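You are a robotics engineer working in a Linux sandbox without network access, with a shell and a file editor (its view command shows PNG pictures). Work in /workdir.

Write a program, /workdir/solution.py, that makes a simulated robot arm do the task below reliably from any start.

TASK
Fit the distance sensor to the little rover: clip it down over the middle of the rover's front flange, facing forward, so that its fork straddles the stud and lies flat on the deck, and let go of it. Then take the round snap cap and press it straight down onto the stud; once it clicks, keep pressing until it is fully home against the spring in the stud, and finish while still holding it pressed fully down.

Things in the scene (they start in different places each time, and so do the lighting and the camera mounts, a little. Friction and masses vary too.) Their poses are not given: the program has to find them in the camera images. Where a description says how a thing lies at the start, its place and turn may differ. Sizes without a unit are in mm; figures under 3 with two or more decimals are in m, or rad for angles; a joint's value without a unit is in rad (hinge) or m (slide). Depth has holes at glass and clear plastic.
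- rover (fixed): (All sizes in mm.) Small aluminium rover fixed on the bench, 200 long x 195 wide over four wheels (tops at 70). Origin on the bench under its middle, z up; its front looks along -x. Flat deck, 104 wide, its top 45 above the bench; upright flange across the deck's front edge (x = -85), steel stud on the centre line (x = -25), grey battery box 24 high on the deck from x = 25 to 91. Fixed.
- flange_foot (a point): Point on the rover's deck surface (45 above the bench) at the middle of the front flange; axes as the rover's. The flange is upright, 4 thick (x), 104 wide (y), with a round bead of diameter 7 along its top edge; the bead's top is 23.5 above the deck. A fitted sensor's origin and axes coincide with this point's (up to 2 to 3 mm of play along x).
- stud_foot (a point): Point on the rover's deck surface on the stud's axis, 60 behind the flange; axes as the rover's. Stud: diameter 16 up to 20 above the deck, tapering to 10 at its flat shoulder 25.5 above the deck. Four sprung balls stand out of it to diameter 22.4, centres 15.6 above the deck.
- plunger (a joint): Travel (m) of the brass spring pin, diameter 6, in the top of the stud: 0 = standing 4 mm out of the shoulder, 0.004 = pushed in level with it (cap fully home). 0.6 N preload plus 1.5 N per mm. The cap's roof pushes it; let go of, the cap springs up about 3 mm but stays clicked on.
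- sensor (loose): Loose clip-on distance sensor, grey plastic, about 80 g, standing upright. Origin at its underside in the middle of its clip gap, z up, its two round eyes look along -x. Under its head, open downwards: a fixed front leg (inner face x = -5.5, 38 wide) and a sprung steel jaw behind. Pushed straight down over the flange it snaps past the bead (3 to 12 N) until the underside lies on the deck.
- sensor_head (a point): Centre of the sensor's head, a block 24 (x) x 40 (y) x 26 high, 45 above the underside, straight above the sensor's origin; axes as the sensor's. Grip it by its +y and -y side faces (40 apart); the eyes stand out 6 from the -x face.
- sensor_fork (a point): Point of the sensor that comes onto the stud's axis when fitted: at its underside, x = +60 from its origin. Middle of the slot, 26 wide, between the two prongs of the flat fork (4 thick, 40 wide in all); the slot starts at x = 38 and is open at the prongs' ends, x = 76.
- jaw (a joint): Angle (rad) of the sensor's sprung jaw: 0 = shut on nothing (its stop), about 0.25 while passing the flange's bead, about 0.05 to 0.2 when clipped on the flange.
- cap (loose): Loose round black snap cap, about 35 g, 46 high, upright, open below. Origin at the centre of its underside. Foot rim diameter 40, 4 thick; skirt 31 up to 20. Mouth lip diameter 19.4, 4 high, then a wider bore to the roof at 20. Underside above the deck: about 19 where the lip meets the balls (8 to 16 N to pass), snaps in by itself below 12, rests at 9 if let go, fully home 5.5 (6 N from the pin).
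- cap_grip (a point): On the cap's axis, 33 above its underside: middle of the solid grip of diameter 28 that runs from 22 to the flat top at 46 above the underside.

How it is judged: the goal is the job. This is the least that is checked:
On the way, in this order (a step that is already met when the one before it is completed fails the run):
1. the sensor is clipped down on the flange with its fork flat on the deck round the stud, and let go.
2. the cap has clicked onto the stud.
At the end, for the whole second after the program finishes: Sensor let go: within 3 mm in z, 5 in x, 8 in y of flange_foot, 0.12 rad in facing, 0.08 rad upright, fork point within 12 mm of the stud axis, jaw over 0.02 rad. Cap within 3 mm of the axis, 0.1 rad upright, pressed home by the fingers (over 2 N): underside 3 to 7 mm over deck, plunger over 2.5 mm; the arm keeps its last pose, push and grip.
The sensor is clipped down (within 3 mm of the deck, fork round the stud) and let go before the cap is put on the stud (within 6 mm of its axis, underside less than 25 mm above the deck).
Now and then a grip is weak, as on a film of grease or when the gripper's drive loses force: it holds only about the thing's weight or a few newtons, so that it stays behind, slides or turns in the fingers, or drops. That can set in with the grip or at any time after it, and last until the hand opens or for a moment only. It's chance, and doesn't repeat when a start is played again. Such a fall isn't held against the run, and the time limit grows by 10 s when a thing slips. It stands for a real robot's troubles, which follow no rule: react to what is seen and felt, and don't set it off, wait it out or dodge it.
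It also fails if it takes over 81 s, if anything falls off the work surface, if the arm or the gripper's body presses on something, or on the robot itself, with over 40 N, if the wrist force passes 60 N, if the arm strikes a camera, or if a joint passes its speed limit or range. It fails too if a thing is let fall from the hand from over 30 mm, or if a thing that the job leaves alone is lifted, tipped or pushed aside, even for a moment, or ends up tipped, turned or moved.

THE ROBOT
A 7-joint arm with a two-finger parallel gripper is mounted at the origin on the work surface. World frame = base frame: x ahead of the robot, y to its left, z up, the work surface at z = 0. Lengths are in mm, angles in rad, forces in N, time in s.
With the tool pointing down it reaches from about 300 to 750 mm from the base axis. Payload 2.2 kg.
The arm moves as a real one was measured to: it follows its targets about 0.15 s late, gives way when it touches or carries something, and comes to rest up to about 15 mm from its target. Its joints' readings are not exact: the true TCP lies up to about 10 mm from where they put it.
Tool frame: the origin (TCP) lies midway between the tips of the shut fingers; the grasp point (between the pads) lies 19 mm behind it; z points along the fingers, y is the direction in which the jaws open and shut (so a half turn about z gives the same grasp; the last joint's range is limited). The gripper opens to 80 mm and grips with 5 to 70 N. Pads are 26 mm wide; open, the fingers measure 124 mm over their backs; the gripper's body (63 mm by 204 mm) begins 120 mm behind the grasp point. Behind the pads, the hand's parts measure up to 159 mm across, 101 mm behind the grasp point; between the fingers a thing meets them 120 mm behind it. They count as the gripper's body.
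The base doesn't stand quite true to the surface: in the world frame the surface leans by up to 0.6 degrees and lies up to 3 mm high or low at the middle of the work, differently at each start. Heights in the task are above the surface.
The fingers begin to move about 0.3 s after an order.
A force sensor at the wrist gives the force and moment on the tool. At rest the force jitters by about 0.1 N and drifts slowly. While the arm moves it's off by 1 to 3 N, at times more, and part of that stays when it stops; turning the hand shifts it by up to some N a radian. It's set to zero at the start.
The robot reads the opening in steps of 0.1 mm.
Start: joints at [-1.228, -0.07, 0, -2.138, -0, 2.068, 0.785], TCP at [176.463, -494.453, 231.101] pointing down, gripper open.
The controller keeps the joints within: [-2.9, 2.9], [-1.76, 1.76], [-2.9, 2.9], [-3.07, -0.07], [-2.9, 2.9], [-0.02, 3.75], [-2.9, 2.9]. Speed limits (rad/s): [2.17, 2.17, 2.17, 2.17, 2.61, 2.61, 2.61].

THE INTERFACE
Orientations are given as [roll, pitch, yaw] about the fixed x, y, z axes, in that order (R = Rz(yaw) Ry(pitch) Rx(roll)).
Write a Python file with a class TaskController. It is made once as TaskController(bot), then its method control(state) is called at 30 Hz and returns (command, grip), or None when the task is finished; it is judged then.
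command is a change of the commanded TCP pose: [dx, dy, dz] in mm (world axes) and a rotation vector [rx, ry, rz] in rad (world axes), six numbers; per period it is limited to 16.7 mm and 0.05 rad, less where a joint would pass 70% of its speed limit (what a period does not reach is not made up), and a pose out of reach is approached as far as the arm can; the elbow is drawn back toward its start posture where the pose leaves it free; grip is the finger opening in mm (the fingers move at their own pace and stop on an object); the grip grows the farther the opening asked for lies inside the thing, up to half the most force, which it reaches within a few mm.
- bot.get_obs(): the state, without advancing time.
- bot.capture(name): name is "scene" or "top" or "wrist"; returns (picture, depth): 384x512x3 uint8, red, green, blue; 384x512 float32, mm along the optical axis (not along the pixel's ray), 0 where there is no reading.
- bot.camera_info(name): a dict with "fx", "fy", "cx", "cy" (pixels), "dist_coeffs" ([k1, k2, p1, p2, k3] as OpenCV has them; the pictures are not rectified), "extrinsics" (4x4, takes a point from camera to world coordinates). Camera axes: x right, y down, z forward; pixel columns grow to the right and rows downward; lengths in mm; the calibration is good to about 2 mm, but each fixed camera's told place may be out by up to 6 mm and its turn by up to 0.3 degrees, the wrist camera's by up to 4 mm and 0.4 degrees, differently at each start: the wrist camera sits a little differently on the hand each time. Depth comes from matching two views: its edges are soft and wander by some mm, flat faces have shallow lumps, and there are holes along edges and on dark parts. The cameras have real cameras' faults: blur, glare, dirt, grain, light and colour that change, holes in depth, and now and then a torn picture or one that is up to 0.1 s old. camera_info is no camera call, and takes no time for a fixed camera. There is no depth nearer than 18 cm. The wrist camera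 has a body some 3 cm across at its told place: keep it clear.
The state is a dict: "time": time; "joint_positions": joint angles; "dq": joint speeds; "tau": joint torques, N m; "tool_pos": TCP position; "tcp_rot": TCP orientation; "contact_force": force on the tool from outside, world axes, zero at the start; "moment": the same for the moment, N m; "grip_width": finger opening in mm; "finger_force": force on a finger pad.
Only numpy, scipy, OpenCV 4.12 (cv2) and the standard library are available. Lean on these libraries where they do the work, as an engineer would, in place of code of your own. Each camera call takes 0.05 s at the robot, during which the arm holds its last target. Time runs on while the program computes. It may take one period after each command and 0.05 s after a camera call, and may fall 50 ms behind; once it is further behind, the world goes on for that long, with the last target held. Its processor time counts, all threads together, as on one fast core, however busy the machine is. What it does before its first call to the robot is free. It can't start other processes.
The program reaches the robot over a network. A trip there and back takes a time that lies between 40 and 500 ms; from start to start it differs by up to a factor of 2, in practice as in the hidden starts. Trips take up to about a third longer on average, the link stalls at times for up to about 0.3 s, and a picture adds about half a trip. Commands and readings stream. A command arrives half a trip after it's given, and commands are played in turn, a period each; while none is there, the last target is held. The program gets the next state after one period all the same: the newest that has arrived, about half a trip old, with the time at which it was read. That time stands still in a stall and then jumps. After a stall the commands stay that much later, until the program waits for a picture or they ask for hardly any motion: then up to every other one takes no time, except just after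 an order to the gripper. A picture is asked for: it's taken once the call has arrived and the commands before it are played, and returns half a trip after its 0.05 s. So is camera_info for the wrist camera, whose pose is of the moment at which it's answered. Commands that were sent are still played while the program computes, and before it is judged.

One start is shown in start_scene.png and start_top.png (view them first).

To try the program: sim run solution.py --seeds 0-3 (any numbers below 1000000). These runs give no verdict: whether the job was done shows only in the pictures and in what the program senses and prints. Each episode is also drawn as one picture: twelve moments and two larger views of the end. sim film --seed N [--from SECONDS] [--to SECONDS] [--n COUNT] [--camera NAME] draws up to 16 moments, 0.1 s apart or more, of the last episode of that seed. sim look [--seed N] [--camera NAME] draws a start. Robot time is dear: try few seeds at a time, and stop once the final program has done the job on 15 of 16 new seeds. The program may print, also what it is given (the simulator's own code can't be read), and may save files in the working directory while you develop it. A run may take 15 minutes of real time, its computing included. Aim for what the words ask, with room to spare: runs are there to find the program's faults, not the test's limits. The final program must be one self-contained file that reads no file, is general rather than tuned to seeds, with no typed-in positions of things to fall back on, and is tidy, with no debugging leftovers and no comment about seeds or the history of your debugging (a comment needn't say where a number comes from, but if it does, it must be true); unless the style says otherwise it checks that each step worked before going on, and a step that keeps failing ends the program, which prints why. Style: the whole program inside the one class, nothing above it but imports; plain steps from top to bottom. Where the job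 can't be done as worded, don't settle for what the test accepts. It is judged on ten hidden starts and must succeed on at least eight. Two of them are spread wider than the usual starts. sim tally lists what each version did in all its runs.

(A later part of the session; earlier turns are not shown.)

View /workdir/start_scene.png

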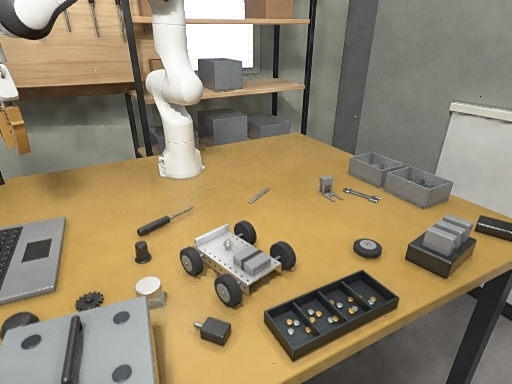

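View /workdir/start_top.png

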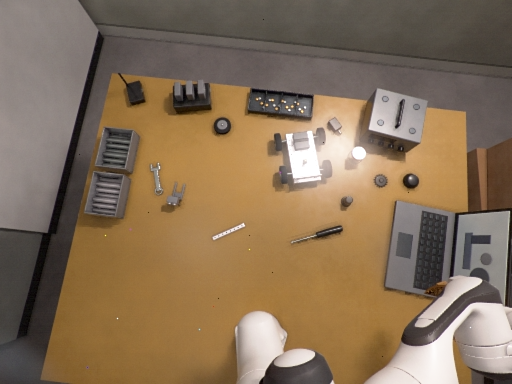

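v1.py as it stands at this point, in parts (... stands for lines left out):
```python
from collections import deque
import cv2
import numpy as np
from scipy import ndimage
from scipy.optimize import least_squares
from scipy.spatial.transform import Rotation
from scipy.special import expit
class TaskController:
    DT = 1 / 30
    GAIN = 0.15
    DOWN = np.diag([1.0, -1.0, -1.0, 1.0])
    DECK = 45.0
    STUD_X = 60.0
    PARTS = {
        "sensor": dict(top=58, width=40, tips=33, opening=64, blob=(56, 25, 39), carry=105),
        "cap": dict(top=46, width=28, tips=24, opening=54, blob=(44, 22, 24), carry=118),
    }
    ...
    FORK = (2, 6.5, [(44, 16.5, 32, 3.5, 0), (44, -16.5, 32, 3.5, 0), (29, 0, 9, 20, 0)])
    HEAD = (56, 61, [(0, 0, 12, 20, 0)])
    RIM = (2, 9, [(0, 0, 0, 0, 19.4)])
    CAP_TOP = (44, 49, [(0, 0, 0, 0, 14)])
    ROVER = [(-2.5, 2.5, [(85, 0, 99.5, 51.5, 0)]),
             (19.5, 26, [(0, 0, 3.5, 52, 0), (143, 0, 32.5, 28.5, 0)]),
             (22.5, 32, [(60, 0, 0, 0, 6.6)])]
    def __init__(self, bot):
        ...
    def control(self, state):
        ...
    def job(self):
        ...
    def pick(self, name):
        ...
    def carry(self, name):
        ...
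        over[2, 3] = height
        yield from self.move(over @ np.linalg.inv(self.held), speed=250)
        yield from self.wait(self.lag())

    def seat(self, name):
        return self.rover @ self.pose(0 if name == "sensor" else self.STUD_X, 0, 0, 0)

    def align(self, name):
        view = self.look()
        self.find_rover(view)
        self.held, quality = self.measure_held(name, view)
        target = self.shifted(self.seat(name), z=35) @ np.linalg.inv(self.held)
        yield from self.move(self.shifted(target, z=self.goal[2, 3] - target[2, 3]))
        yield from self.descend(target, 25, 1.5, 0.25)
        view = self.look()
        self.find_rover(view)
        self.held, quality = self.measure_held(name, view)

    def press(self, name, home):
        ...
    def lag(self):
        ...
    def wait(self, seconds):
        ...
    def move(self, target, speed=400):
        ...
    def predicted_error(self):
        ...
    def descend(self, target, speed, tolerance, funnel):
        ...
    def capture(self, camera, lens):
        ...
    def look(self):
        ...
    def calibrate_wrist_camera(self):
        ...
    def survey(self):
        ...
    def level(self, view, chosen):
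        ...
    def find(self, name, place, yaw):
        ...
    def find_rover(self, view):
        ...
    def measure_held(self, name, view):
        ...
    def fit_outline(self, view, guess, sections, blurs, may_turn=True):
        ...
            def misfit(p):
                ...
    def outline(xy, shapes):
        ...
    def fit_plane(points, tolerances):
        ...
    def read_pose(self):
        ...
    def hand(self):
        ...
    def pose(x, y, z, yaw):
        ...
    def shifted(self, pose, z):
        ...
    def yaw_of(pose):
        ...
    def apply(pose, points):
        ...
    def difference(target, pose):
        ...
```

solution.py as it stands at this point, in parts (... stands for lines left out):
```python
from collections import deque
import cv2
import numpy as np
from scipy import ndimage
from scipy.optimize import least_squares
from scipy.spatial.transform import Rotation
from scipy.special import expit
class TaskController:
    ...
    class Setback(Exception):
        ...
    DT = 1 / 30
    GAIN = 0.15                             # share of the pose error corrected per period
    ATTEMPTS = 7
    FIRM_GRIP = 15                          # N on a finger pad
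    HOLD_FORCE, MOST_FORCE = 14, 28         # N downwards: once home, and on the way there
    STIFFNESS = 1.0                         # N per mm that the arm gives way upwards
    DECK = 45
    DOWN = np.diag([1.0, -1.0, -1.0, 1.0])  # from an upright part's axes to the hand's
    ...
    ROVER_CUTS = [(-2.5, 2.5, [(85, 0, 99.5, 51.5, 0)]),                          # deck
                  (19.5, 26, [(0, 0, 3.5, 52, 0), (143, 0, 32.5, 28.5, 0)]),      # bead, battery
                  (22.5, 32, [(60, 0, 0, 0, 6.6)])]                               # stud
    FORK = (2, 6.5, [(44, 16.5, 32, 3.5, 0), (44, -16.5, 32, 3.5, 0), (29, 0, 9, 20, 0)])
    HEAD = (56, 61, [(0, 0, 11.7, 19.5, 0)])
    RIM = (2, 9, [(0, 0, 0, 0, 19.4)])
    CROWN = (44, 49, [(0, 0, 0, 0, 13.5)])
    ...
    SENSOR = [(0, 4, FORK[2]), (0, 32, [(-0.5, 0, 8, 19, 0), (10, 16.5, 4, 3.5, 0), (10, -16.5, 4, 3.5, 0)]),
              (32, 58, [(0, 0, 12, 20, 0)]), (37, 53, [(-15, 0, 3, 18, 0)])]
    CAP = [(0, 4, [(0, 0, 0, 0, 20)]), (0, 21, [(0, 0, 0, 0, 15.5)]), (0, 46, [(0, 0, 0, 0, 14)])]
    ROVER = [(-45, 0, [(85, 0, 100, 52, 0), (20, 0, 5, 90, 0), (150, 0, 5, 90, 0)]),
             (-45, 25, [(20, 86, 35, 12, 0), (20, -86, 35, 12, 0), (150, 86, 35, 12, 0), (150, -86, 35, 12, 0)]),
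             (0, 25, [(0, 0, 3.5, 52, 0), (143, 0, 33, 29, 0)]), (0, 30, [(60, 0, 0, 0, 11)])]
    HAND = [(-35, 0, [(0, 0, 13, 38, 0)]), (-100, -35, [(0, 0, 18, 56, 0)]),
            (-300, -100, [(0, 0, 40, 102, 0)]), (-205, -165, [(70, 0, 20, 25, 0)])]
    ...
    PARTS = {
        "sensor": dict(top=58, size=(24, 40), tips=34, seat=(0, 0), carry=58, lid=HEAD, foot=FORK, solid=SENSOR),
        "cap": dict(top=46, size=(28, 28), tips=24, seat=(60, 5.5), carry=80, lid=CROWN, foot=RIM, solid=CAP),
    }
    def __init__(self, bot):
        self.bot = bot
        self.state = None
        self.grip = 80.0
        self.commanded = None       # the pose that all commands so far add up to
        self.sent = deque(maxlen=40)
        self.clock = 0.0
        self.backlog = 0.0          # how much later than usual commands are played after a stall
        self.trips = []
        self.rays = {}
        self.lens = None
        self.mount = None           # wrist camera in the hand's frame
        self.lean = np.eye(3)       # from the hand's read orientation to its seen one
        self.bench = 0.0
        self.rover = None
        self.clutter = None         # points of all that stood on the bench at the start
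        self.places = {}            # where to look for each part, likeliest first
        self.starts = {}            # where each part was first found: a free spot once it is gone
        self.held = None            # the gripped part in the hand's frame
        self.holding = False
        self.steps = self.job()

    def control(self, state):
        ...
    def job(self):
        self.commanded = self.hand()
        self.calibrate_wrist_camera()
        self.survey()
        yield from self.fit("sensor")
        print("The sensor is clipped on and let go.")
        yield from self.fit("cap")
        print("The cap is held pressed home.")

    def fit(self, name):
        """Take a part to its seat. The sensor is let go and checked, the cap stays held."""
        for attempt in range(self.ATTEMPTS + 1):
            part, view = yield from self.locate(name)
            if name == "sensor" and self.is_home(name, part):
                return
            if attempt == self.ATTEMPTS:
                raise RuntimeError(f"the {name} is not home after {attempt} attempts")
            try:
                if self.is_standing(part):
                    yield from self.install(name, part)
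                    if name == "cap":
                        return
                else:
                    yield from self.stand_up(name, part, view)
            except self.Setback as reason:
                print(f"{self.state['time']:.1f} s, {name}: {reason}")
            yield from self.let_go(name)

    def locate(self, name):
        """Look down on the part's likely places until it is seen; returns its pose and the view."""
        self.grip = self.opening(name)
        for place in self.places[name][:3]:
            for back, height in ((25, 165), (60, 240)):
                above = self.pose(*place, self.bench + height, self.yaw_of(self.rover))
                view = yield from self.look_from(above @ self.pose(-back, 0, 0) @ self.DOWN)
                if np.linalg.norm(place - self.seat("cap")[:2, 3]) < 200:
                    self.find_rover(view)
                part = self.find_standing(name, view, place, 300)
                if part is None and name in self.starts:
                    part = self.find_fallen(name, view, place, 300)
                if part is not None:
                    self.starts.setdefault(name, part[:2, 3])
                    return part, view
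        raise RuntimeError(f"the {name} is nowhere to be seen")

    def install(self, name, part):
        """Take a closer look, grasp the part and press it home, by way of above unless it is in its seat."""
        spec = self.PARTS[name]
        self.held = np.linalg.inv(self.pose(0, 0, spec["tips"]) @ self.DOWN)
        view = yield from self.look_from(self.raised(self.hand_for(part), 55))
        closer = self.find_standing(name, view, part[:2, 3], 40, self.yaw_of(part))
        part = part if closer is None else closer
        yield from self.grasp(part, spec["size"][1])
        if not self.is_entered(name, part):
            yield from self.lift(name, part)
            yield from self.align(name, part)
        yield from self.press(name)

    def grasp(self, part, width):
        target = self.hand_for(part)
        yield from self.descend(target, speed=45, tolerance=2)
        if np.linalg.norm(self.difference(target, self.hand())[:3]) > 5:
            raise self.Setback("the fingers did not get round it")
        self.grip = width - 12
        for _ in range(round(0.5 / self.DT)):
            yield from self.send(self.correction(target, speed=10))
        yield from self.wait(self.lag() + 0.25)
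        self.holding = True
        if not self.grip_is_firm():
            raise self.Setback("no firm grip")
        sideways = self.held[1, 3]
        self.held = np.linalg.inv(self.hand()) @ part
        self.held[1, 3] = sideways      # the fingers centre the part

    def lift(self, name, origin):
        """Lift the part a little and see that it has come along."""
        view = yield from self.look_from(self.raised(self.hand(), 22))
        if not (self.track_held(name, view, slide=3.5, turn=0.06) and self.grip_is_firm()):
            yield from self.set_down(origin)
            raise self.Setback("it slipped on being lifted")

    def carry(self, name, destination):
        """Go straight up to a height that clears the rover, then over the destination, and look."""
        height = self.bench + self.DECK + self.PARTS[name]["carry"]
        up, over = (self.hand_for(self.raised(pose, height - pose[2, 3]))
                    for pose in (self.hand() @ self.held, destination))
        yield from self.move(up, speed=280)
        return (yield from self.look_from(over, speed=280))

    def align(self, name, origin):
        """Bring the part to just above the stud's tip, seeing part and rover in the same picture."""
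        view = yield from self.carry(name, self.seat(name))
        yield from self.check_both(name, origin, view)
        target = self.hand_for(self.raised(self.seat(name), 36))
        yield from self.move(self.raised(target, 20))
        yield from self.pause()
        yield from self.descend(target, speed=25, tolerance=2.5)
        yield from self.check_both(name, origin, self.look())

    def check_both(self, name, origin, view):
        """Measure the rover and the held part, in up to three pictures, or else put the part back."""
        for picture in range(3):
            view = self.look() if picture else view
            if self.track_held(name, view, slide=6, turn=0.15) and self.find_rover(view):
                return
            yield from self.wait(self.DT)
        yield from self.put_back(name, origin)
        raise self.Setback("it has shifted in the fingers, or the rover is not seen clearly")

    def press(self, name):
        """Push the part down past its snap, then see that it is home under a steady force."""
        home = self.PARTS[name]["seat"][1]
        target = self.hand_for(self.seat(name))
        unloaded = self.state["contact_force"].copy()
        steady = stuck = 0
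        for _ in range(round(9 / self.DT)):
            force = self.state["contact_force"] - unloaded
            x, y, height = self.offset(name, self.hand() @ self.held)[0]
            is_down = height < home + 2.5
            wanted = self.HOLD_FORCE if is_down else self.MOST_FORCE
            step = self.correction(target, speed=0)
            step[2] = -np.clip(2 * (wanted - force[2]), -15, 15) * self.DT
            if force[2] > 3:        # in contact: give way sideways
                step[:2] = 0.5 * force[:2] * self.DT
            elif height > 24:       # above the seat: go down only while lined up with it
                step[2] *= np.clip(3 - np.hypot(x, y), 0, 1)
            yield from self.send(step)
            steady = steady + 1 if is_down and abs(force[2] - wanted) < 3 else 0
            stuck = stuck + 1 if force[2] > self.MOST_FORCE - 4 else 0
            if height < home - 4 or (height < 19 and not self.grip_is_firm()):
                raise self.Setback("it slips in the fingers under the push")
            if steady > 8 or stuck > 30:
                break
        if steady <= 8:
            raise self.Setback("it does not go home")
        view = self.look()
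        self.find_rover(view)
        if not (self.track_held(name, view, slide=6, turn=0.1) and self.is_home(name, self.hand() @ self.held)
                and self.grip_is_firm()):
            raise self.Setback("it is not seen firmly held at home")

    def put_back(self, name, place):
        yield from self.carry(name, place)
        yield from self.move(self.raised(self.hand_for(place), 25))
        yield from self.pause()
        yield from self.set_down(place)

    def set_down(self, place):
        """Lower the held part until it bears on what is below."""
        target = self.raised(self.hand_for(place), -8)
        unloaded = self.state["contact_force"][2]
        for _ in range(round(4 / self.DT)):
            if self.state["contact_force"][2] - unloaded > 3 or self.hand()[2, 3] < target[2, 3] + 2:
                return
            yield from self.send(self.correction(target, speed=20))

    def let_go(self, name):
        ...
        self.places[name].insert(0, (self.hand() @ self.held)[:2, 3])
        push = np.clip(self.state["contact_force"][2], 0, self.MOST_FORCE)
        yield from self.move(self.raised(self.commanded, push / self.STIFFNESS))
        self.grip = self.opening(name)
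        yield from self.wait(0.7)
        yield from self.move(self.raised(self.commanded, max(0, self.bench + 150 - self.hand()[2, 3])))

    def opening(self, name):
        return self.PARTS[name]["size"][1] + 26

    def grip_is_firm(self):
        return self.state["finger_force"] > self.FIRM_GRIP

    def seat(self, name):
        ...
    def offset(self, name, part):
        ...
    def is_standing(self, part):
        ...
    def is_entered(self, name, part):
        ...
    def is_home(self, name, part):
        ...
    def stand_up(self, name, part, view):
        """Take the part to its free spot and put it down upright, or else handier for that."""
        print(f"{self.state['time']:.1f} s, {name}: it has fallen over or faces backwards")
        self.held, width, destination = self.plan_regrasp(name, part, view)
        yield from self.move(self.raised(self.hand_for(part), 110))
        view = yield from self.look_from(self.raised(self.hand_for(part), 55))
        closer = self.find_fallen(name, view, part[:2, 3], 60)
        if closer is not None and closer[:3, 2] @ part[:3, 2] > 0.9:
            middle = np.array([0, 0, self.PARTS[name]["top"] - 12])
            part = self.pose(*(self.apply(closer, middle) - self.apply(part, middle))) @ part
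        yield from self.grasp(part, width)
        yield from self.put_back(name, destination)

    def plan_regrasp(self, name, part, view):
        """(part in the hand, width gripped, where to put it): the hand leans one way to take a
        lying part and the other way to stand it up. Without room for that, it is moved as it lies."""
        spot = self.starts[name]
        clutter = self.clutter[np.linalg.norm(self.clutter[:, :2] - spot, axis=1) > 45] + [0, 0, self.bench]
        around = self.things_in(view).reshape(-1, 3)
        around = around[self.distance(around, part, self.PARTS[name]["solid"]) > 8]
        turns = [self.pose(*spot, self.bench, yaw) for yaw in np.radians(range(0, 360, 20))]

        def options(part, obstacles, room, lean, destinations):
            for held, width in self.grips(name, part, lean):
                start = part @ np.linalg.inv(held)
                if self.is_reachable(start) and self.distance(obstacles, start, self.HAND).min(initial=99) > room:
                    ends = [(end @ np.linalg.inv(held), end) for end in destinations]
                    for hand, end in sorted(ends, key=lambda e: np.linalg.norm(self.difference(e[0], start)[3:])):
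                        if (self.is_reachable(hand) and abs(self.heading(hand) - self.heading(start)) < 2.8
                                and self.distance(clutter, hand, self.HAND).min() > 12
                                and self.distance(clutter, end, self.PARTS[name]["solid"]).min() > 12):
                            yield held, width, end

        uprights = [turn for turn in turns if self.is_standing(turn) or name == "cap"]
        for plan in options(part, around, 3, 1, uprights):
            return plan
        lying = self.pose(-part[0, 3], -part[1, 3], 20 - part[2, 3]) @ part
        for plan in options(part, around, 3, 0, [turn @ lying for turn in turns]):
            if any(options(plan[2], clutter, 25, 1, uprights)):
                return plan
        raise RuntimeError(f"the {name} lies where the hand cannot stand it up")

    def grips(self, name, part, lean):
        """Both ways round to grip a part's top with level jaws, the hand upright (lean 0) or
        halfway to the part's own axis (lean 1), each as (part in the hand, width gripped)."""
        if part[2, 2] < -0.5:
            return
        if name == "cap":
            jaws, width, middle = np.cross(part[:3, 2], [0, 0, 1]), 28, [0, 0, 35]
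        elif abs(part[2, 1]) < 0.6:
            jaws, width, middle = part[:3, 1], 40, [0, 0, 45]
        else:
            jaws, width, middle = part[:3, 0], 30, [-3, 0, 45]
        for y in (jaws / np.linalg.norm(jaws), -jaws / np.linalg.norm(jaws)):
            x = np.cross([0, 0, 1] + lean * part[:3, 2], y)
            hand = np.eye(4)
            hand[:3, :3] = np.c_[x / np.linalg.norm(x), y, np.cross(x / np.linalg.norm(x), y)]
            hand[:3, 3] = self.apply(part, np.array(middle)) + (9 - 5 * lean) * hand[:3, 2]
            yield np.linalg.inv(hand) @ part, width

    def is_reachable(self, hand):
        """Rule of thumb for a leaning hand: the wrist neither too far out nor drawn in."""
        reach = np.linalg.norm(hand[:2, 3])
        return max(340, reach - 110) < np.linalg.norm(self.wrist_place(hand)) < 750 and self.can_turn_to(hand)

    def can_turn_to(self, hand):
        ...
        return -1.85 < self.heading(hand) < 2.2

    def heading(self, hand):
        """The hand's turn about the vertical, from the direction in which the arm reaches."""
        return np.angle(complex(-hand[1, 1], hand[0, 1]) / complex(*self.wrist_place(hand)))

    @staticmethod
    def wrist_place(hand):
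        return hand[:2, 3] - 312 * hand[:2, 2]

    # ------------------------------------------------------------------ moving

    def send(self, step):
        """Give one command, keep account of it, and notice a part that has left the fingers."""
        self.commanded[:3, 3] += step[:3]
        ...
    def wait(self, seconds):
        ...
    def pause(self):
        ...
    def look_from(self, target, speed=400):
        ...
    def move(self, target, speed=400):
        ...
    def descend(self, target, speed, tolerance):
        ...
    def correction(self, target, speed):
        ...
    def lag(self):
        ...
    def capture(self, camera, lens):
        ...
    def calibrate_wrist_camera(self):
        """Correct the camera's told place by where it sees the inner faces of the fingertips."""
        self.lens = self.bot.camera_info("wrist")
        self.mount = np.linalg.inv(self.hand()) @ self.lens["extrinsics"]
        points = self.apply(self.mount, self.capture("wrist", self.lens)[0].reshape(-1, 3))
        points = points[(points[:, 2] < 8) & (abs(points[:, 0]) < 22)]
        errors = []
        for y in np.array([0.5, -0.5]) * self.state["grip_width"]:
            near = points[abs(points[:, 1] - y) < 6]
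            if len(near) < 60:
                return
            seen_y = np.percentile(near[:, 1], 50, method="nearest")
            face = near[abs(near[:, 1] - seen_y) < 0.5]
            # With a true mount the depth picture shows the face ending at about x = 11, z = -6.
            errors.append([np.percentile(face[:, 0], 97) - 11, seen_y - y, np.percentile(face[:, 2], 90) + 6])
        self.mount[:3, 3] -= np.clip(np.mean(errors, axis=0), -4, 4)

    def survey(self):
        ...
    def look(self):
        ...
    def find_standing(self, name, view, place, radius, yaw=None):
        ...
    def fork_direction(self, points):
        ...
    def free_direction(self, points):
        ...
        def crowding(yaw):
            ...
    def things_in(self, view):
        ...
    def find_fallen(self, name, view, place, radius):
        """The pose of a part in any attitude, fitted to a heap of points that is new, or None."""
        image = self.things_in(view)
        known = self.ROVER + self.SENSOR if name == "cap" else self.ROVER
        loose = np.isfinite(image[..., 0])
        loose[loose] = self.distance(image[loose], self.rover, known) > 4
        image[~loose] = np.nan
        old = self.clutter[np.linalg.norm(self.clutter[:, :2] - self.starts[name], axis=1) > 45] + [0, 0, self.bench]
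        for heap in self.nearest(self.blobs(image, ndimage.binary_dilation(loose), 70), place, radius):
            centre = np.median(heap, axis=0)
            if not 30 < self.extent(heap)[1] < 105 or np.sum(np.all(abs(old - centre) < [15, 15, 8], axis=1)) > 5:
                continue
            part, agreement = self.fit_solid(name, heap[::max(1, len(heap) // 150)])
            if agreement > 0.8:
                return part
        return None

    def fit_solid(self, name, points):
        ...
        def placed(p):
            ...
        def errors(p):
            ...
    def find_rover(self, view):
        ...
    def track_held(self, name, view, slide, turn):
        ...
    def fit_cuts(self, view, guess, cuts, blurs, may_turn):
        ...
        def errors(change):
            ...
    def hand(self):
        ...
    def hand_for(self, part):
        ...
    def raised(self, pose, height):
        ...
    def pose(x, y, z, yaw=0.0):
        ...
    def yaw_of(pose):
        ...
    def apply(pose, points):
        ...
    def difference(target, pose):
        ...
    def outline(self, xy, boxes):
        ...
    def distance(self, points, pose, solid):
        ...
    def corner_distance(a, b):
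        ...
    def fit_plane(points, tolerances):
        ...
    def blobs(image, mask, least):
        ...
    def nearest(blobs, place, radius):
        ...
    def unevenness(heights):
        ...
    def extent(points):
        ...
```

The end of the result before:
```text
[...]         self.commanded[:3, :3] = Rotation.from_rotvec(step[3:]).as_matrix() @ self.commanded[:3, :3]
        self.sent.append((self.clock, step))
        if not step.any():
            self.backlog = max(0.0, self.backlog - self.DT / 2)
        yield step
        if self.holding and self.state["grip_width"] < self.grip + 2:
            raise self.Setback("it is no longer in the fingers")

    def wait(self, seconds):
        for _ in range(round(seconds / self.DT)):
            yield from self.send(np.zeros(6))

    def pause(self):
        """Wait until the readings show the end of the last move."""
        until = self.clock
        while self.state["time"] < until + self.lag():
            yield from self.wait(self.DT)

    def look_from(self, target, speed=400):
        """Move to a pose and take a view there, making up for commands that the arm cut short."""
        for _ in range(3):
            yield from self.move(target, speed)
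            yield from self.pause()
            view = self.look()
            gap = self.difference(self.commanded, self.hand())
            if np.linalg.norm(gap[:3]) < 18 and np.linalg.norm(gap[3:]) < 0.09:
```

```bash
cd /workdir; python3 - <<'E'
s=open('solution.py').read()
def rep(a,b,n=1):
    global s
    assert s.count(a)==n,(s.count(a),a)
    s=s.replace(a,b)
rep("# where each part was first found: a free spot once it is gone","# each part's pose when first found: a free spot once it is gone")
rep("self.starts.setdefault(name, part[:2, 3])","self.starts.setdefault(name, part)")
rep("spot = self.starts[name]\n        clutter = self.clutter[np.linalg.norm(self.clutter[:, :2] - spot, axis=1) > 45] + [0, 0, self.bench]\n","spot = self.starts[name][:2, 3]\n        clutter = self.clutter_without(name)\n")
rep("old = self.clutter[np.linalg.norm(self.clutter[:, :2] - self.starts[name], axis=1) > 45] + [0, 0, self.bench]","old = self.clutter_without(name)")
rep('''    def is_reachable(self''','''    def clutter_without(self, name):
        others = np.linalg.norm(self.clutter[:, :2] - self.starts[name][:2, 3], axis=1) > 45
        return self.clutter[others] + [0, 0, self.bench]

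    def is_reachable(self''')
rep("self.align(name, part)","self.align(name)")
rep("def align(self, name, origin)","def align(self, name)")
rep("check_both(name, origin, ","check_both(name, ",2)
rep("check_both(self, name, origin, view)","check_both(self, name, view)")
rep("self.put_back(name, origin)","self.put_down(name, self.starts[name])")
rep('''        if steady <= 8:
''','''        if steady <= 8:
            yield from self.put_down(name, self.starts[name])
''')
rep("self.put_back(name, destination)","self.put_down(name, destination)")
rep('''    def put_back(self, name, place):
''','''    def put_down(self, name, place):
        """Carry the held part to a place on the bench and set it down there."""
''')
rep("self.set_down(","self.lower(",2); rep("def set_down(","def lower(")
rep('''    def grasp(self, part, width):
''','''    def grasp(self, part, width):
        """Come down round the part, close the fingers and feel that they hold."""
''')
rep('''        print("The sensor is clipped on and let go.")
''','')
rep('''        print("The cap is held pressed home.")
''','')
rep('''self.is_home(name, part):
                return
''','''self.is_home(name, part):
                self.report("The sensor is clipped on and let go", name, part)
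                return
''')
rep('''                    if name == "cap":
                        return
''','''                    if name == "cap":
                        self.report("The cap is held pressed home", name, self.hand() @ self.held)
                        return
''')
rep('''print(f"{self.state['time']:.1f} s, {name}: {reason}")''','''print(f"Setback with the {name}: {reason}.")''')
rep('''print(f"{self.state['time']:.1f} s, {name}: it has fallen over or faces backwards")''','''print(f"The {name} has fallen over or faces backwards.")''')
rep('''    def opening(self''','''    def report(self, words, name, part):
        (x, y, z), tilt, _ = self.offset(name, part)
        print(f"{words}: x {x:.1f}, y {y:.1f}, z {z:.1f} mm from its seat on the deck, tilt {tilt:.3f} rad, "
              f"push {self.state['contact_force'][2]:.0f} N.")

    def opening(self''')
rep("# With a true mount the depth picture shows the face ending at about x = 11, z = -6.","# Depth edges are soft: on average the face is seen to end at about x = 11, z = -6.")
rep('''    def wrist_place(hand):
''','''    def wrist_place(hand):
        """Where the arm's wrist lies over the bench, 312 mm behind the fingertips."""
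''')
open('solution.py','w').write(s)
E
cat solution.py tail.py > x2.py; cat >> x2.py <<'E'
    once=True
    def is_standing(s,p):
        if s.once: s.once=False; return False
        return super().is_standing(p)
    def grips(s,n,p,l): return [g for g in super().grips(n,p,l) if (p@np.linalg.inv(g[0]))[:3,0]@p[:3,0]<0]
    def fit(s,n): return super().fit(n) if n=='sensor' else iter(())
E
cat solution.py tail.py > x3.py; cat >> x3.py <<'E'
    jam=True
    def press(s,n):
        if s.jam: s.jam=False; s.rover=s.rover@s.pose(7,0,0)
        return super().press(n)
    def fit(s,n): return super().fit(n) if n=='sensor' else iter(())
E
sim run x2.py --seeds 5 > o2.txt & sim run x3.py --seeds 3 > o3.txt; wait; cat o2.txt o3.txt | grep -vE "rover True|solid|held True"; sed -n '/def look_from/,$p' solution.py; awk 'length>120' solution.py; wc -l solution.py
```

```text
seed 5: ran (45.37 s, 1.42 s of it while the program computed)
  peaks (forces smoothed over 0.04 s; joint_speed as a share of its limit): {'wrist_N': 14.63, 'joint_speed': 0.44}
  printed:
      4.8 find sensor [451.9, 230.1, 4.9, -0.869, 0.0] [0.07 0.08] bench 4.9
    The sensor has fallen over or faces backwards.
      4.8 PLAN [452. 230.  46.] [ 0.  0. -1.] [-0.65  0.76  0.  ] -> [452. 230.  46.] [ 0.  0. -1.] [-0.77  0.64  0.  ] up 1.0
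      9.9 FALLEN (array([425.1, 262.1,  49. ]), array([ 0.68, -0.74,  0.02]), array([-0.01,  0.02,  1.  ]))
      24.4 find sensor [448.8, 229.0, 4.5, -0.677, 0.0] [0.08 0.07] bench 4.6
      26.0 find sensor [449.0, 230.5, 4.1, -0.673, 0.0] [0.08 0.05] bench 4.2
      41.0 HOME True [2.2 1.  0. ] 0.006 0.001 F [-0.4 -1.3 14.8]
      41.0 worst entry 1.7
      43.9 find sensor [598.3, 74.0, 48.3, -0.168, 0.067] [0.09 0.06] bench 2.7
      43.9 HOME True [3.3 1.2 0.5] 0.067 0.004 F [-0.2 -0.4 -0.1]
    The sensor is clipped on and let go: x 3.3, y 1.2, z 0.5 mm from its seat on the deck, tilt 0.067 rad, push -0 N.
    REC 24158
seed 5 drawn, picture: /workdir/pics/film_50_5.png
1 run
seed 3: ran (48.63 s, 1.38 s of it while the program computed)
  peaks (forces smoothed over 0.04 s; joint_speed as a share of its limit): {'wrist_N': 27.44, 'joint_speed': 0.41}
  printed:
      3.7 find sensor [423.5, -245.5, -0.2, -0.371, 0.0] [0.07 0.07] bench -0.2
      5.2 find sensor [424.9, -244.0, 0.1, -0.371, 0.0] [0.04 0.06] bench 0.1
      11.8 WEAK 12.7 38.8 [499. -59. 137.]
      11.9 firm/open 34.1 37.7 [501. -56. 137.]
    Setback with the sensor: it does not go home.
      28.3 find sensor [422.2, -248.3, 0.0, -0.387, 0.0] [0.08 0.08] bench 0.0
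      29.7 find sensor [423.7, -246.9, 0.3, -0.388, 0.0] [0.05 0.05] bench 0.3
      44.2 HOME True [ 2.2 -0.3  0. ] 0.001 0.003 F [-1.9  0.6 13.5]
      47.1 find sensor [500.7, -55.9, 46.3, 0.05, 0.0] [0.08 0.05] bench 1.2
      47.1 HOME True [ 2.  -0.4  0. ] 0.0 0.003 F [-0.2  0.1  0.1]
    The sensor is clipped on and let go: x 2.0, y -0.4, z 0.0 mm from its seat on the deck, tilt 0.000 rad, push 0 N.
    REC 24383
seed 3 drawn, picture: /workdir/pics/film_49_3.png
1 run
    def look_from(self, target, speed=400):
        """Move to a pose and take a view there, making up for commands that the arm cut short."""
        for _ in range(3):
            yield from self.move(target, speed)
            yield from self.pause()
            view = self.look()
            gap = self.difference(self.commanded, self.hand())
            if np.linalg.norm(gap[:3]) < 18 and np.linalg.norm(gap[3:]) < 0.09:
                return view
            self.commanded = self.hand()
        raise RuntimeError(f"the arm does not reach {target[:3, 3].round()}")

    def move(self, target, speed=400):
        """A smooth straight move of the commanded pose; the arm ends some mm from it."""
        way = self.difference(target, self.commanded)
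        distance, angle = np.linalg.norm(way[:3]), np.linalg.norm(way[3:])
        seconds = max(1.5 * distance / speed, np.sqrt(distance / 200), 1.5 * angle, 0.2)
        u = np.linspace(0, 1, int(seconds / self.DT) + 2)
        for share in np.diff(u * u * (3 - 2 * u)):
            yield from self.send(way * share)

    def descend(self, target, speed, tolerance):
        """Come down on a pose through a narrowing funnel, steering by the measured pose."""
        for _ in range(round(4 / self.DT)):
            error = self.difference(target, self.hand())
            aside, above = np.hypot(*error[:2]), -error[2]
            if above < 1.5 and aside < tolerance:
                return
            pace = np.clip((tolerance + 0.25 * above - aside) / 2 + 1, 0, 1)
            yield from self.send(self.correction(target, speed * pace))

    def correction(self, target, speed):
        """One step towards a pose, allowing for the commands that have not shown yet.

        It never leads upwards: reversing the joints against their friction swings the tool aside.
        """
        shown_until = self.state["time"] - self.lag()
        pending = sum(step * np.clip((time - shown_until) / 0.2 + 0.5, 0, 1) for time, step in self.sent)
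        step = self.GAIN * (self.difference(target, self.hand()) - pending)
        step[2] = np.clip(step[2], -speed * self.DT, 0)
        return step

    def lag(self):
        """Seconds from giving a command to reading its effect."""
        return np.median(self.trips) + 0.18 + self.backlog

    # ------------------------------------------------------------------ seeing

    def capture(self, camera, lens):
        """Depth as (raw, smoothed) images of points in the camera's frame, NaN where there is none."""
        before = self.bot.get_obs()["time"]
        depth = self.bot.capture(camera)[1]
        self.state = self.bot.get_obs()
        self.trips.append(max(0.04, (self.state["time"] - before - 0.05) / 1.5))
        self.clock, self.backlog = self.state["time"], 0.0
        if camera not in self.rays:
            matrix = np.array([[lens["fx"], 0, lens["cx"]], [0, lens["fy"], lens["cy"]], [0, 0, 1]])
            pixels = np.indices(depth.shape, np.float32)[::-1].reshape(2, -1).T.copy()
            rays = cv2.undistortPoints(pixels[:, None], matrix, np.asarray(lens["dist_coeffs"]))
            self.rays[camera] = np.dstack([rays.reshape(*depth.shape, 2), np.ones_like(depth)])
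        smoothed = cv2.medianBlur(depth, 5 if camera == "wrist" else 3)
        return [self.rays[camera] * np.where(d > 0, d, np.nan)[..., None] for d in (depth, smoothed)]

    def calibrate_wrist_camera(self):
        """Correct the camera's told place by where it sees the inner faces of the fingertips."""
        self.lens = self.bot.camera_info("wrist")
        self.mount = np.linalg.inv(self.hand()) @ self.lens["extrinsics"]
        points = self.apply(self.mount, self.capture("wrist", self.lens)[0].reshape(-1, 3))
        points = points[(points[:, 2] < 8) & (abs(points[:, 0]) < 22)]
        errors = []
        for y in np.array([0.5, -0.5]) * self.state["grip_width"]:
            near = points[abs(points[:, 1] - y) < 6]
            if len(near) < 60:
                return
            seen_y = np.percentile(near[:, 1], 50, method="nearest")
            face = near[abs(near[:, 1] - seen_y) < 0.5]
            # Depth edges are soft: on average the face is seen to end at about x = 11, z = -6.
            errors.append([np.percentile(face[:, 0], 97) - 11, seen_y - y, np.percentile(face[:, 2], 90) + 6])
        self.mount[:3, 3] -= np.clip(np.mean(errors, axis=0), -4, 4)

    def survey(self):
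        """Rough pose of the rover and likely places of the parts, from the fixed cameras."""
        cell, corner = 4.0, np.array([150.0, -650.0])
        relief = np.full((181, 326), -1, np.float32)
        candidates = {name: [] for name in self.PARTS}
        for camera, doubt, size_error in (("top", 0, 4), ("scene", 1.5, 12)):
            lens = self.bot.camera_info(camera)
            points = self.apply(lens["extrinsics"], self.capture(camera, lens)[1])
            usable = (abs(points[..., 0] - 510) < 360) & (abs(points[..., 1]) < 650)
            plane = self.fit_plane(points[usable & (abs(points[..., 2]) < 25)][::7], (12, 7, 6, 5))
            points[..., 2] -= points[..., :2] @ plane[:2] + plane[2]
            if camera == "top":
                self.clutter = points[usable & (points[..., 2] > 14)][::3]
            heights = np.full_like(relief, -1)
            cells = np.round((points[usable][:, :2] - corner) / cell).astype(int)
            np.maximum.at(heights, tuple(cells.T), np.clip(points[usable][:, 2], 0, 75).astype(np.float32))
            relief = np.where(relief < 0, cv2.morphologyEx(heights, cv2.MORPH_CLOSE, np.ones((3, 3))), relief)
            for blob in self.blobs(points, usable & (points[..., 2] > 30), 10):
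                top = np.percentile(blob[:, 2], 80)
                lid = blob[blob[:, 2] > top - 10]
                for name, spec in self.PARTS.items():
                    misfit = np.r_[(top + 2 - spec["top"]) / 2.5, (self.extent(lid) + 2 - spec["size"]) / size_error]
                    candidates[name].append((np.linalg.norm(misfit) + doubt, lid[:, :2].mean(axis=0)))

        x, y = (np.indices((65, 65)) - 32) * cell
        model = np.zeros((65, 65), np.float32)
        model[(abs(x) < 100) & (abs(y) < 52)] = self.DECK
        model[(abs(abs(x) - 65) < 32) & (abs(abs(y) - 86) < 12)] = 62
        model[((abs(x - 58) < 33) & (abs(y) < 29)) | ((abs(x + 85) < 4) & (abs(y) < 52))] = 69
        matches = []
        for degrees in range(-180, 180, 4):
            turned = cv2.warpAffine(model, cv2.getRotationMatrix2D((32, 32), degrees, 1), (65, 65))
            _, score, _, (column, row) = cv2.minMaxLoc(cv2.matchTemplate(relief, turned, cv2.TM_CCOEFF_NORMED))
            matches.append((score, row, column, degrees))
        score, row, column, degrees = max(matches)
        if score < 0.55:
            raise RuntimeError("the fixed cameras do not show the rover")
        middle = corner + cell * np.array([row + 32, column + 32])
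        self.rover = self.pose(*middle, self.DECK, np.radians(degrees)) @ self.pose(-85, 0, 0)

        for name in self.PARTS:
            self.places[name] = []
            for _, place in sorted(candidates[name], key=lambda candidate: candidate[0]):
                on_rover = np.all(abs(self.apply(np.linalg.inv(self.rover), np.r_[place, 0])[:2] - [85, 0]) < 105)
                if not on_rover and all(np.linalg.norm(place - other) > 40 for other in self.places[name]):
                    self.places[name].append(place)

    def look(self):
        """A wrist view as (points, smoothed image of points) in the hand's frame.

        The joints' readings leave the hand's tilt uncertain, so it is set by the bench in the view.
        """
        raw, smoothed = (self.apply(self.mount, image) for image in self.capture("wrist", self.lens))
        points = self.apply(self.hand(), smoothed[::5, ::5].reshape(-1, 3)) - np.r_[self.hand()[:2, 3], 0]
        bench = points[(abs(points[:, 2] - self.bench) < 16) & (np.hypot(*points[:, :2].T) < 250)]
        if len(bench) > 300:
            slope_x, slope_y, self.bench = self.fit_plane(bench, (6, 3, 1.5, 1))
            levelling = Rotation.from_rotvec([-slope_y, slope_x, 0]).as_matrix()
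            self.lean = levelling @ self.lean
            self.commanded[:3, :3] = levelling @ self.commanded[:3, :3]
        return raw[np.isfinite(raw[..., 0])], smoothed

    def find_standing(self, name, view, place, radius, yaw=None):
        """The pose of a more or less upright part, found by its flat top face, or None."""
        spec = self.PARTS[name]
        hand = self.hand()
        image = self.apply(hand, view[1])
        heights = image[..., 2] - self.bench
        flat = (self.unevenness(heights) < 2) & (heights > spec["top"] - 8)
        gaps = np.isnan(heights) & ndimage.binary_dilation(flat, iterations=3)
        for face in self.nearest(self.blobs(image, flat | gaps, 80), place, radius):
            if np.any(abs(self.extent(face) + 4 - spec["size"]) > 10):
                continue
            plane = self.fit_plane(face, (6, 2, 1))
            x, y = np.median(face[:, :2], axis=0)
            part = self.pose(x, y, plane @ [x, y, 1])
            if np.hypot(*plane[:2]) > 0.04:
                part[:3, :3] = Rotation.align_vectors([-plane[0], -plane[1], 1], [0, 0, 1])[0].as_matrix()
            part = part @ self.pose(0, 0, -spec["top"])
            local = self.apply(np.linalg.inv(part) @ hand, view[0][::2])
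            local = local[np.hypot(*local[:, :2].T) < 90]
            if yaw is None:
                turn = self.fork_direction(local) if name == "sensor" else self.free_direction(local)
            part = part @ self.pose(0, 0, 0, turn if yaw is None else yaw)
            cuts = [spec["lid"], spec["foot"]]
            found, misfits = self.fit_cuts(view, np.linalg.inv(hand) @ part, cuts, (2, 0.8), name == "sensor")
            if sum(misfits) < 0.45:
                return hand @ found
        return None

    def fork_direction(self, points):
        """The turn about z at which the fork's outline best covers points at the fork's height."""
        points = points[points[:, 2] < 7]
        votes = np.where(points[:, 2] > 2, 1, -1)
        return max(np.radians(np.arange(-180, 180, 4)), key=lambda yaw: votes[
            self.outline(points[:, :2] @ self.pose(0, 0, 0, yaw)[:2, :2], self.FORK[2]) < 0].sum())

    def free_direction(self, points):
        """A turn of the hand near the rover's own at which the fingers have room beside the cap."""
        points = points[(points[:, 2] > 18) & (points[:, 2] < 70) & (np.hypot(*points[:, :2].T) > 24)]

        def crowding(yaw):
            x, y = (points[:, :2] @ self.pose(0, 0, 0, yaw)[:2, :2]).T
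            return np.sum((abs(x) < 18) & (abs(y) < 45)) // 25

        return min(self.yaw_of(self.rover) + np.array([0, 0.4, -0.4, 0.8, -0.8, 1.2, -1.2]), key=crowding)

    def things_in(self, view):
        """Image of the points above the bench, NaN elsewhere, on the fingers and on depth edges."""
        seen = view[1][::2, ::2]
        image = self.apply(self.hand(), seen)
        heights = image[..., 2] - self.bench
        image[~((heights > 5) & (self.unevenness(heights) < 12) & (seen[..., 2] > 15))] = np.nan
        return image

    def find_fallen(self, name, view, place, radius):
        """The pose of a part in any attitude, fitted to a heap of points that is new, or None."""
        image = self.things_in(view)
        known = self.ROVER + self.SENSOR if name == "cap" else self.ROVER
        loose = np.isfinite(image[..., 0])
        loose[loose] = self.distance(image[loose], self.rover, known) > 4
        image[~loose] = np.nan
        old = self.clutter_without(name)
        for heap in self.nearest(self.blobs(image, ndimage.binary_dilation(loose), 70), place, radius):
            centre = np.median(heap, axis=0)
            if not 30 < self.extent(heap)[1] < 105 or np.sum(np.all(abs(old - centre) < [15, 15, 8], axis=1)) > 5:
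                continue
            part, agreement = self.fit_solid(name, heap[::max(1, len(heap) // 150)])
            if agreement > 0.8:
                return part
        return None

    def fit_solid(self, name, points):
        """The best pose of a part's solid shape on points, and the share of them that lie on it."""
        spec = self.PARTS[name]
        mm_per_radian = 25
        # A lying cap rests on its rim and its top's edge, so its tilt is known; the sensor's is not.
        tilt, pull, rolls = (98, 2, [0]) if name == "cap" else (70, 0, [0, 90, 180, 270])

        def placed(p):
            pose = self.pose(*p[:3])
            pose[:3, :3] = Rotation.from_euler("zyz", p[3:] / mm_per_radian).as_matrix()
            return pose @ self.pose(0, 0, -0.55 * spec["top"])

        def errors(p):
            return np.r_[self.distance(points, placed(p), spec["solid"]), pull * (p[4] - guesses[0][4])]

        guesses = [np.r_[np.median(points, axis=0) - [0, 0, 12], mm_per_radian * np.radians([roll, tilt, yaw])]
                   for yaw in range(0, 360, 45) for roll in rolls]
        best = min((least_squares(errors, guess, loss="soft_l1", max_nfev=14) for guess in guesses),
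                   key=lambda fit: fit.cost)
        return placed(best.x), np.mean(abs(best.fun) < 1.5)

    def find_rover(self, view):
        """Refine the rover's pose; False if the view does not bear it out."""
        hand = self.hand()
        rover = self.raised(self.rover, self.bench + self.DECK - self.rover[2, 3])
        x, y, z = self.apply(np.linalg.inv(rover) @ hand, view[0]).T
        deck = z[(abs(x - 70) < 60) & (abs(y) < 50) & (abs(z) < 3)]
        if len(deck) < 200:
            return False
        guess = np.linalg.inv(hand) @ self.raised(rover, np.median(deck))
        found, misfits = self.fit_cuts(view, guess, self.ROVER_CUTS, (6, 2.5, 0.8), True)
        if max(misfits[:2]) > 0.22:
            return False
        self.rover = hand @ found
        return True

    def track_held(self, name, view, slide, turn):
        """Measure the gripped part by its fork or rim; False if it has moved more than allowed."""
        foot = self.PARTS[name]["foot"]
        held = self.held
        for _ in range(2):
            local = self.apply(np.linalg.inv(held), view[0])
            local = local[abs(local[:, 2] - 4) < 6]
            face = local[self.outline(local[:, :2], foot[2]) < -0.7]
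            face = face[face[:, 0] > 22] if name == "sensor" else face[np.hypot(*face[:, :2].T) > 17]
            if len(face) < (200 if name == "sensor" else 12):
                return False
            slope, _, height = self.fit_plane(face, (4, 1.5, 1.2)) if name == "sensor" else (0, 0, np.median(face[:, 2]))
            shift = self.pose(0, 0, height - 4)
            shift[:3, :3] = Rotation.from_rotvec([0, -slope, 0]).as_matrix()
            held, misfits = self.fit_cuts(view, held @ shift, [foot], (1.5, 0.8), name == "sensor")
        change = self.difference(held, self.held)
        if misfits[0] > 0.22 or np.linalg.norm(change[:3]) > slide or np.linalg.norm(change[3:]) > turn:
            return False
        self.held = held
        return True

    def fit_cuts(self, view, guess, cuts, blurs, may_turn):
        """Slide and turn a pose (in the hand's frame) until the cuts' outlines match the view.

        A ray that ends above a cut must cross it inside the outline, one that ends below must
        cross it outside. Returns the pose and, per cut, the share of rays near the outline that disagree.
        """
        radians_per_mm = may_turn / 50

        def errors(change):
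            turn = self.pose(0, 0, 0, change[2] * radians_per_mm)[:2, :2]
            return [expit(-2 * self.outline((xy - change[:2]) @ turn, boxes) / blur) - stopped
                    for xy, stopped, boxes in samples]

        for blur in blurs:
            points = self.apply(np.linalg.inv(guess), view[0][::max(1, int(1.5 * blur))])
            eye = self.apply(np.linalg.inv(guess), self.mount[:3, 3])
            samples = []
            for height, reach, boxes in cuts:
                ends = points[points[:, 2] < reach]
                crossings = eye[:2] + (ends[:, :2] - eye[:2]) * ((eye[2] - height) / (eye[2] - ends[:, 2:]))
                near = abs(self.outline(crossings, boxes)) < 4 * blur
                samples.append((crossings[near], ends[near, 2] > height, boxes))
            change = least_squares(lambda change: np.concatenate(errors(change) + [0.05 * change]),
                                   np.zeros(3), method="lm", xtol=1e-2, ftol=1e-3).x
            guess = guess @ self.pose(change[0], change[1], 0, change[2] * radians_per_mm)
        return guess, [np.mean(abs(error) > 0.5) if len(error) > 50 else 1.0 for error in errors(change)]

    # ------------------------------------------------------------------ geometry

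    def hand(self):
        pose = self.pose(*self.state["tool_pos"])
        pose[:3, :3] = self.lean @ Rotation.from_euler("xyz", self.state["tcp_rot"]).as_matrix()
        return pose

    def hand_for(self, part):
        """The hand's pose that puts the gripped part at a given pose."""
        return part @ np.linalg.inv(self.held)

    def raised(self, pose, height):
        return self.pose(0, 0, height) @ pose

    @staticmethod
    def pose(x, y, z, yaw=0.0):
        c, s = np.cos(yaw), np.sin(yaw)
        return np.array([[c, -s, 0, x], [s, c, 0, y], [0, 0, 1, z], [0, 0, 0, 1]], float)

    @staticmethod
    def yaw_of(pose):
        return np.arctan2(pose[1, 0], pose[0, 0])

    @staticmethod
    def apply(pose, points):
        return (points.reshape(-1, 3) @ pose[:3, :3].T + pose[:3, 3]).reshape(points.shape)

    @staticmethod
    def difference(target, pose):
        """Shift and rotation vector that take a pose to a target."""
        return np.r_[target[:3, 3] - pose[:3, 3], Rotation.from_matrix(target[:3, :3] @ pose[:3, :3].T).as_rotvec()]

    def outline(self, xy, boxes):
        """Signed distance to the outline of rounded boxes, negative inside."""
        return np.min([self.corner_distance(abs(xy[:, 0] - x) - half_x, abs(xy[:, 1] - y) - half_y) - rounding
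                       for x, y, half_x, half_y, rounding in boxes], axis=0)

    def distance(self, points, pose, solid):
        """Signed distance from points to a solid shape at a pose, negative inside."""
        local = (points - pose[:3, 3]) @ pose[:3, :3]
        return np.min([self.corner_distance(self.outline(local[:, :2], boxes),
                                            np.maximum(low - local[:, 2], local[:, 2] - high))
                       for low, high, boxes in solid], axis=0)

    @staticmethod
    def corner_distance(a, b):
        """Signed distance to a corner, from the signed distances to its two sides."""
        return np.hypot(np.maximum(a, 0), np.maximum(b, 0)) + np.minimum(np.maximum(a, b), 0)

    @staticmethod
    def fit_plane(points, tolerances):
        """(a, b, c) of z = ax + by + c, leaving out points beyond each tolerance in turn."""
        terms = np.c_[points[:, :2], np.ones(len(points))]
        plane = np.array([0, 0, np.median(points[:, 2])])
        for tolerance in tolerances:
            close = abs(terms @ plane - points[:, 2]) < tolerance
            plane = np.linalg.lstsq(terms[close], points[close, 2], rcond=None)[0]
        return plane

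    @staticmethod
    def blobs(image, mask, least):
        """The points of each connected patch of a mask that has enough of them."""
        labels, _ = ndimage.label(mask)
        labels[np.isnan(image[..., 0])] = 0
        patches = (image[box][labels[box] == label] for label, box in enumerate(ndimage.find_objects(labels), 1) if box)
        return [patch for patch in patches if len(patch) >= least]

    @staticmethod
    def nearest(blobs, place, radius):
        """The blobs within a radius of a place, nearest first."""
        distances = [np.linalg.norm(blob[:, :2].mean(axis=0) - place) for blob in blobs]
        return [blobs[i] for i in np.argsort(distances) if distances[i] < radius]

    @staticmethod
    def unevenness(heights):
        """The range of heights among each pixel's neighbours, leaving out holes."""
        around = np.ones((3, 3))
        return cv2.dilate(np.nan_to_num(heights, nan=-999), around) - cv2.erode(np.nan_to_num(heights, nan=999), around)

    @staticmethod
    def extent(points):
        """Short and long side of the smallest rectangle round points seen from above."""
        return np.sort(cv2.minAreaRect(points[:, :2].astype(np.float32))[1])
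            slope, _, height = self.fit_plane(face, (4, 1.5, 1.2)) if name == "sensor" else (0, 0, np.median(face[:, 2]))
784 solution.py
```

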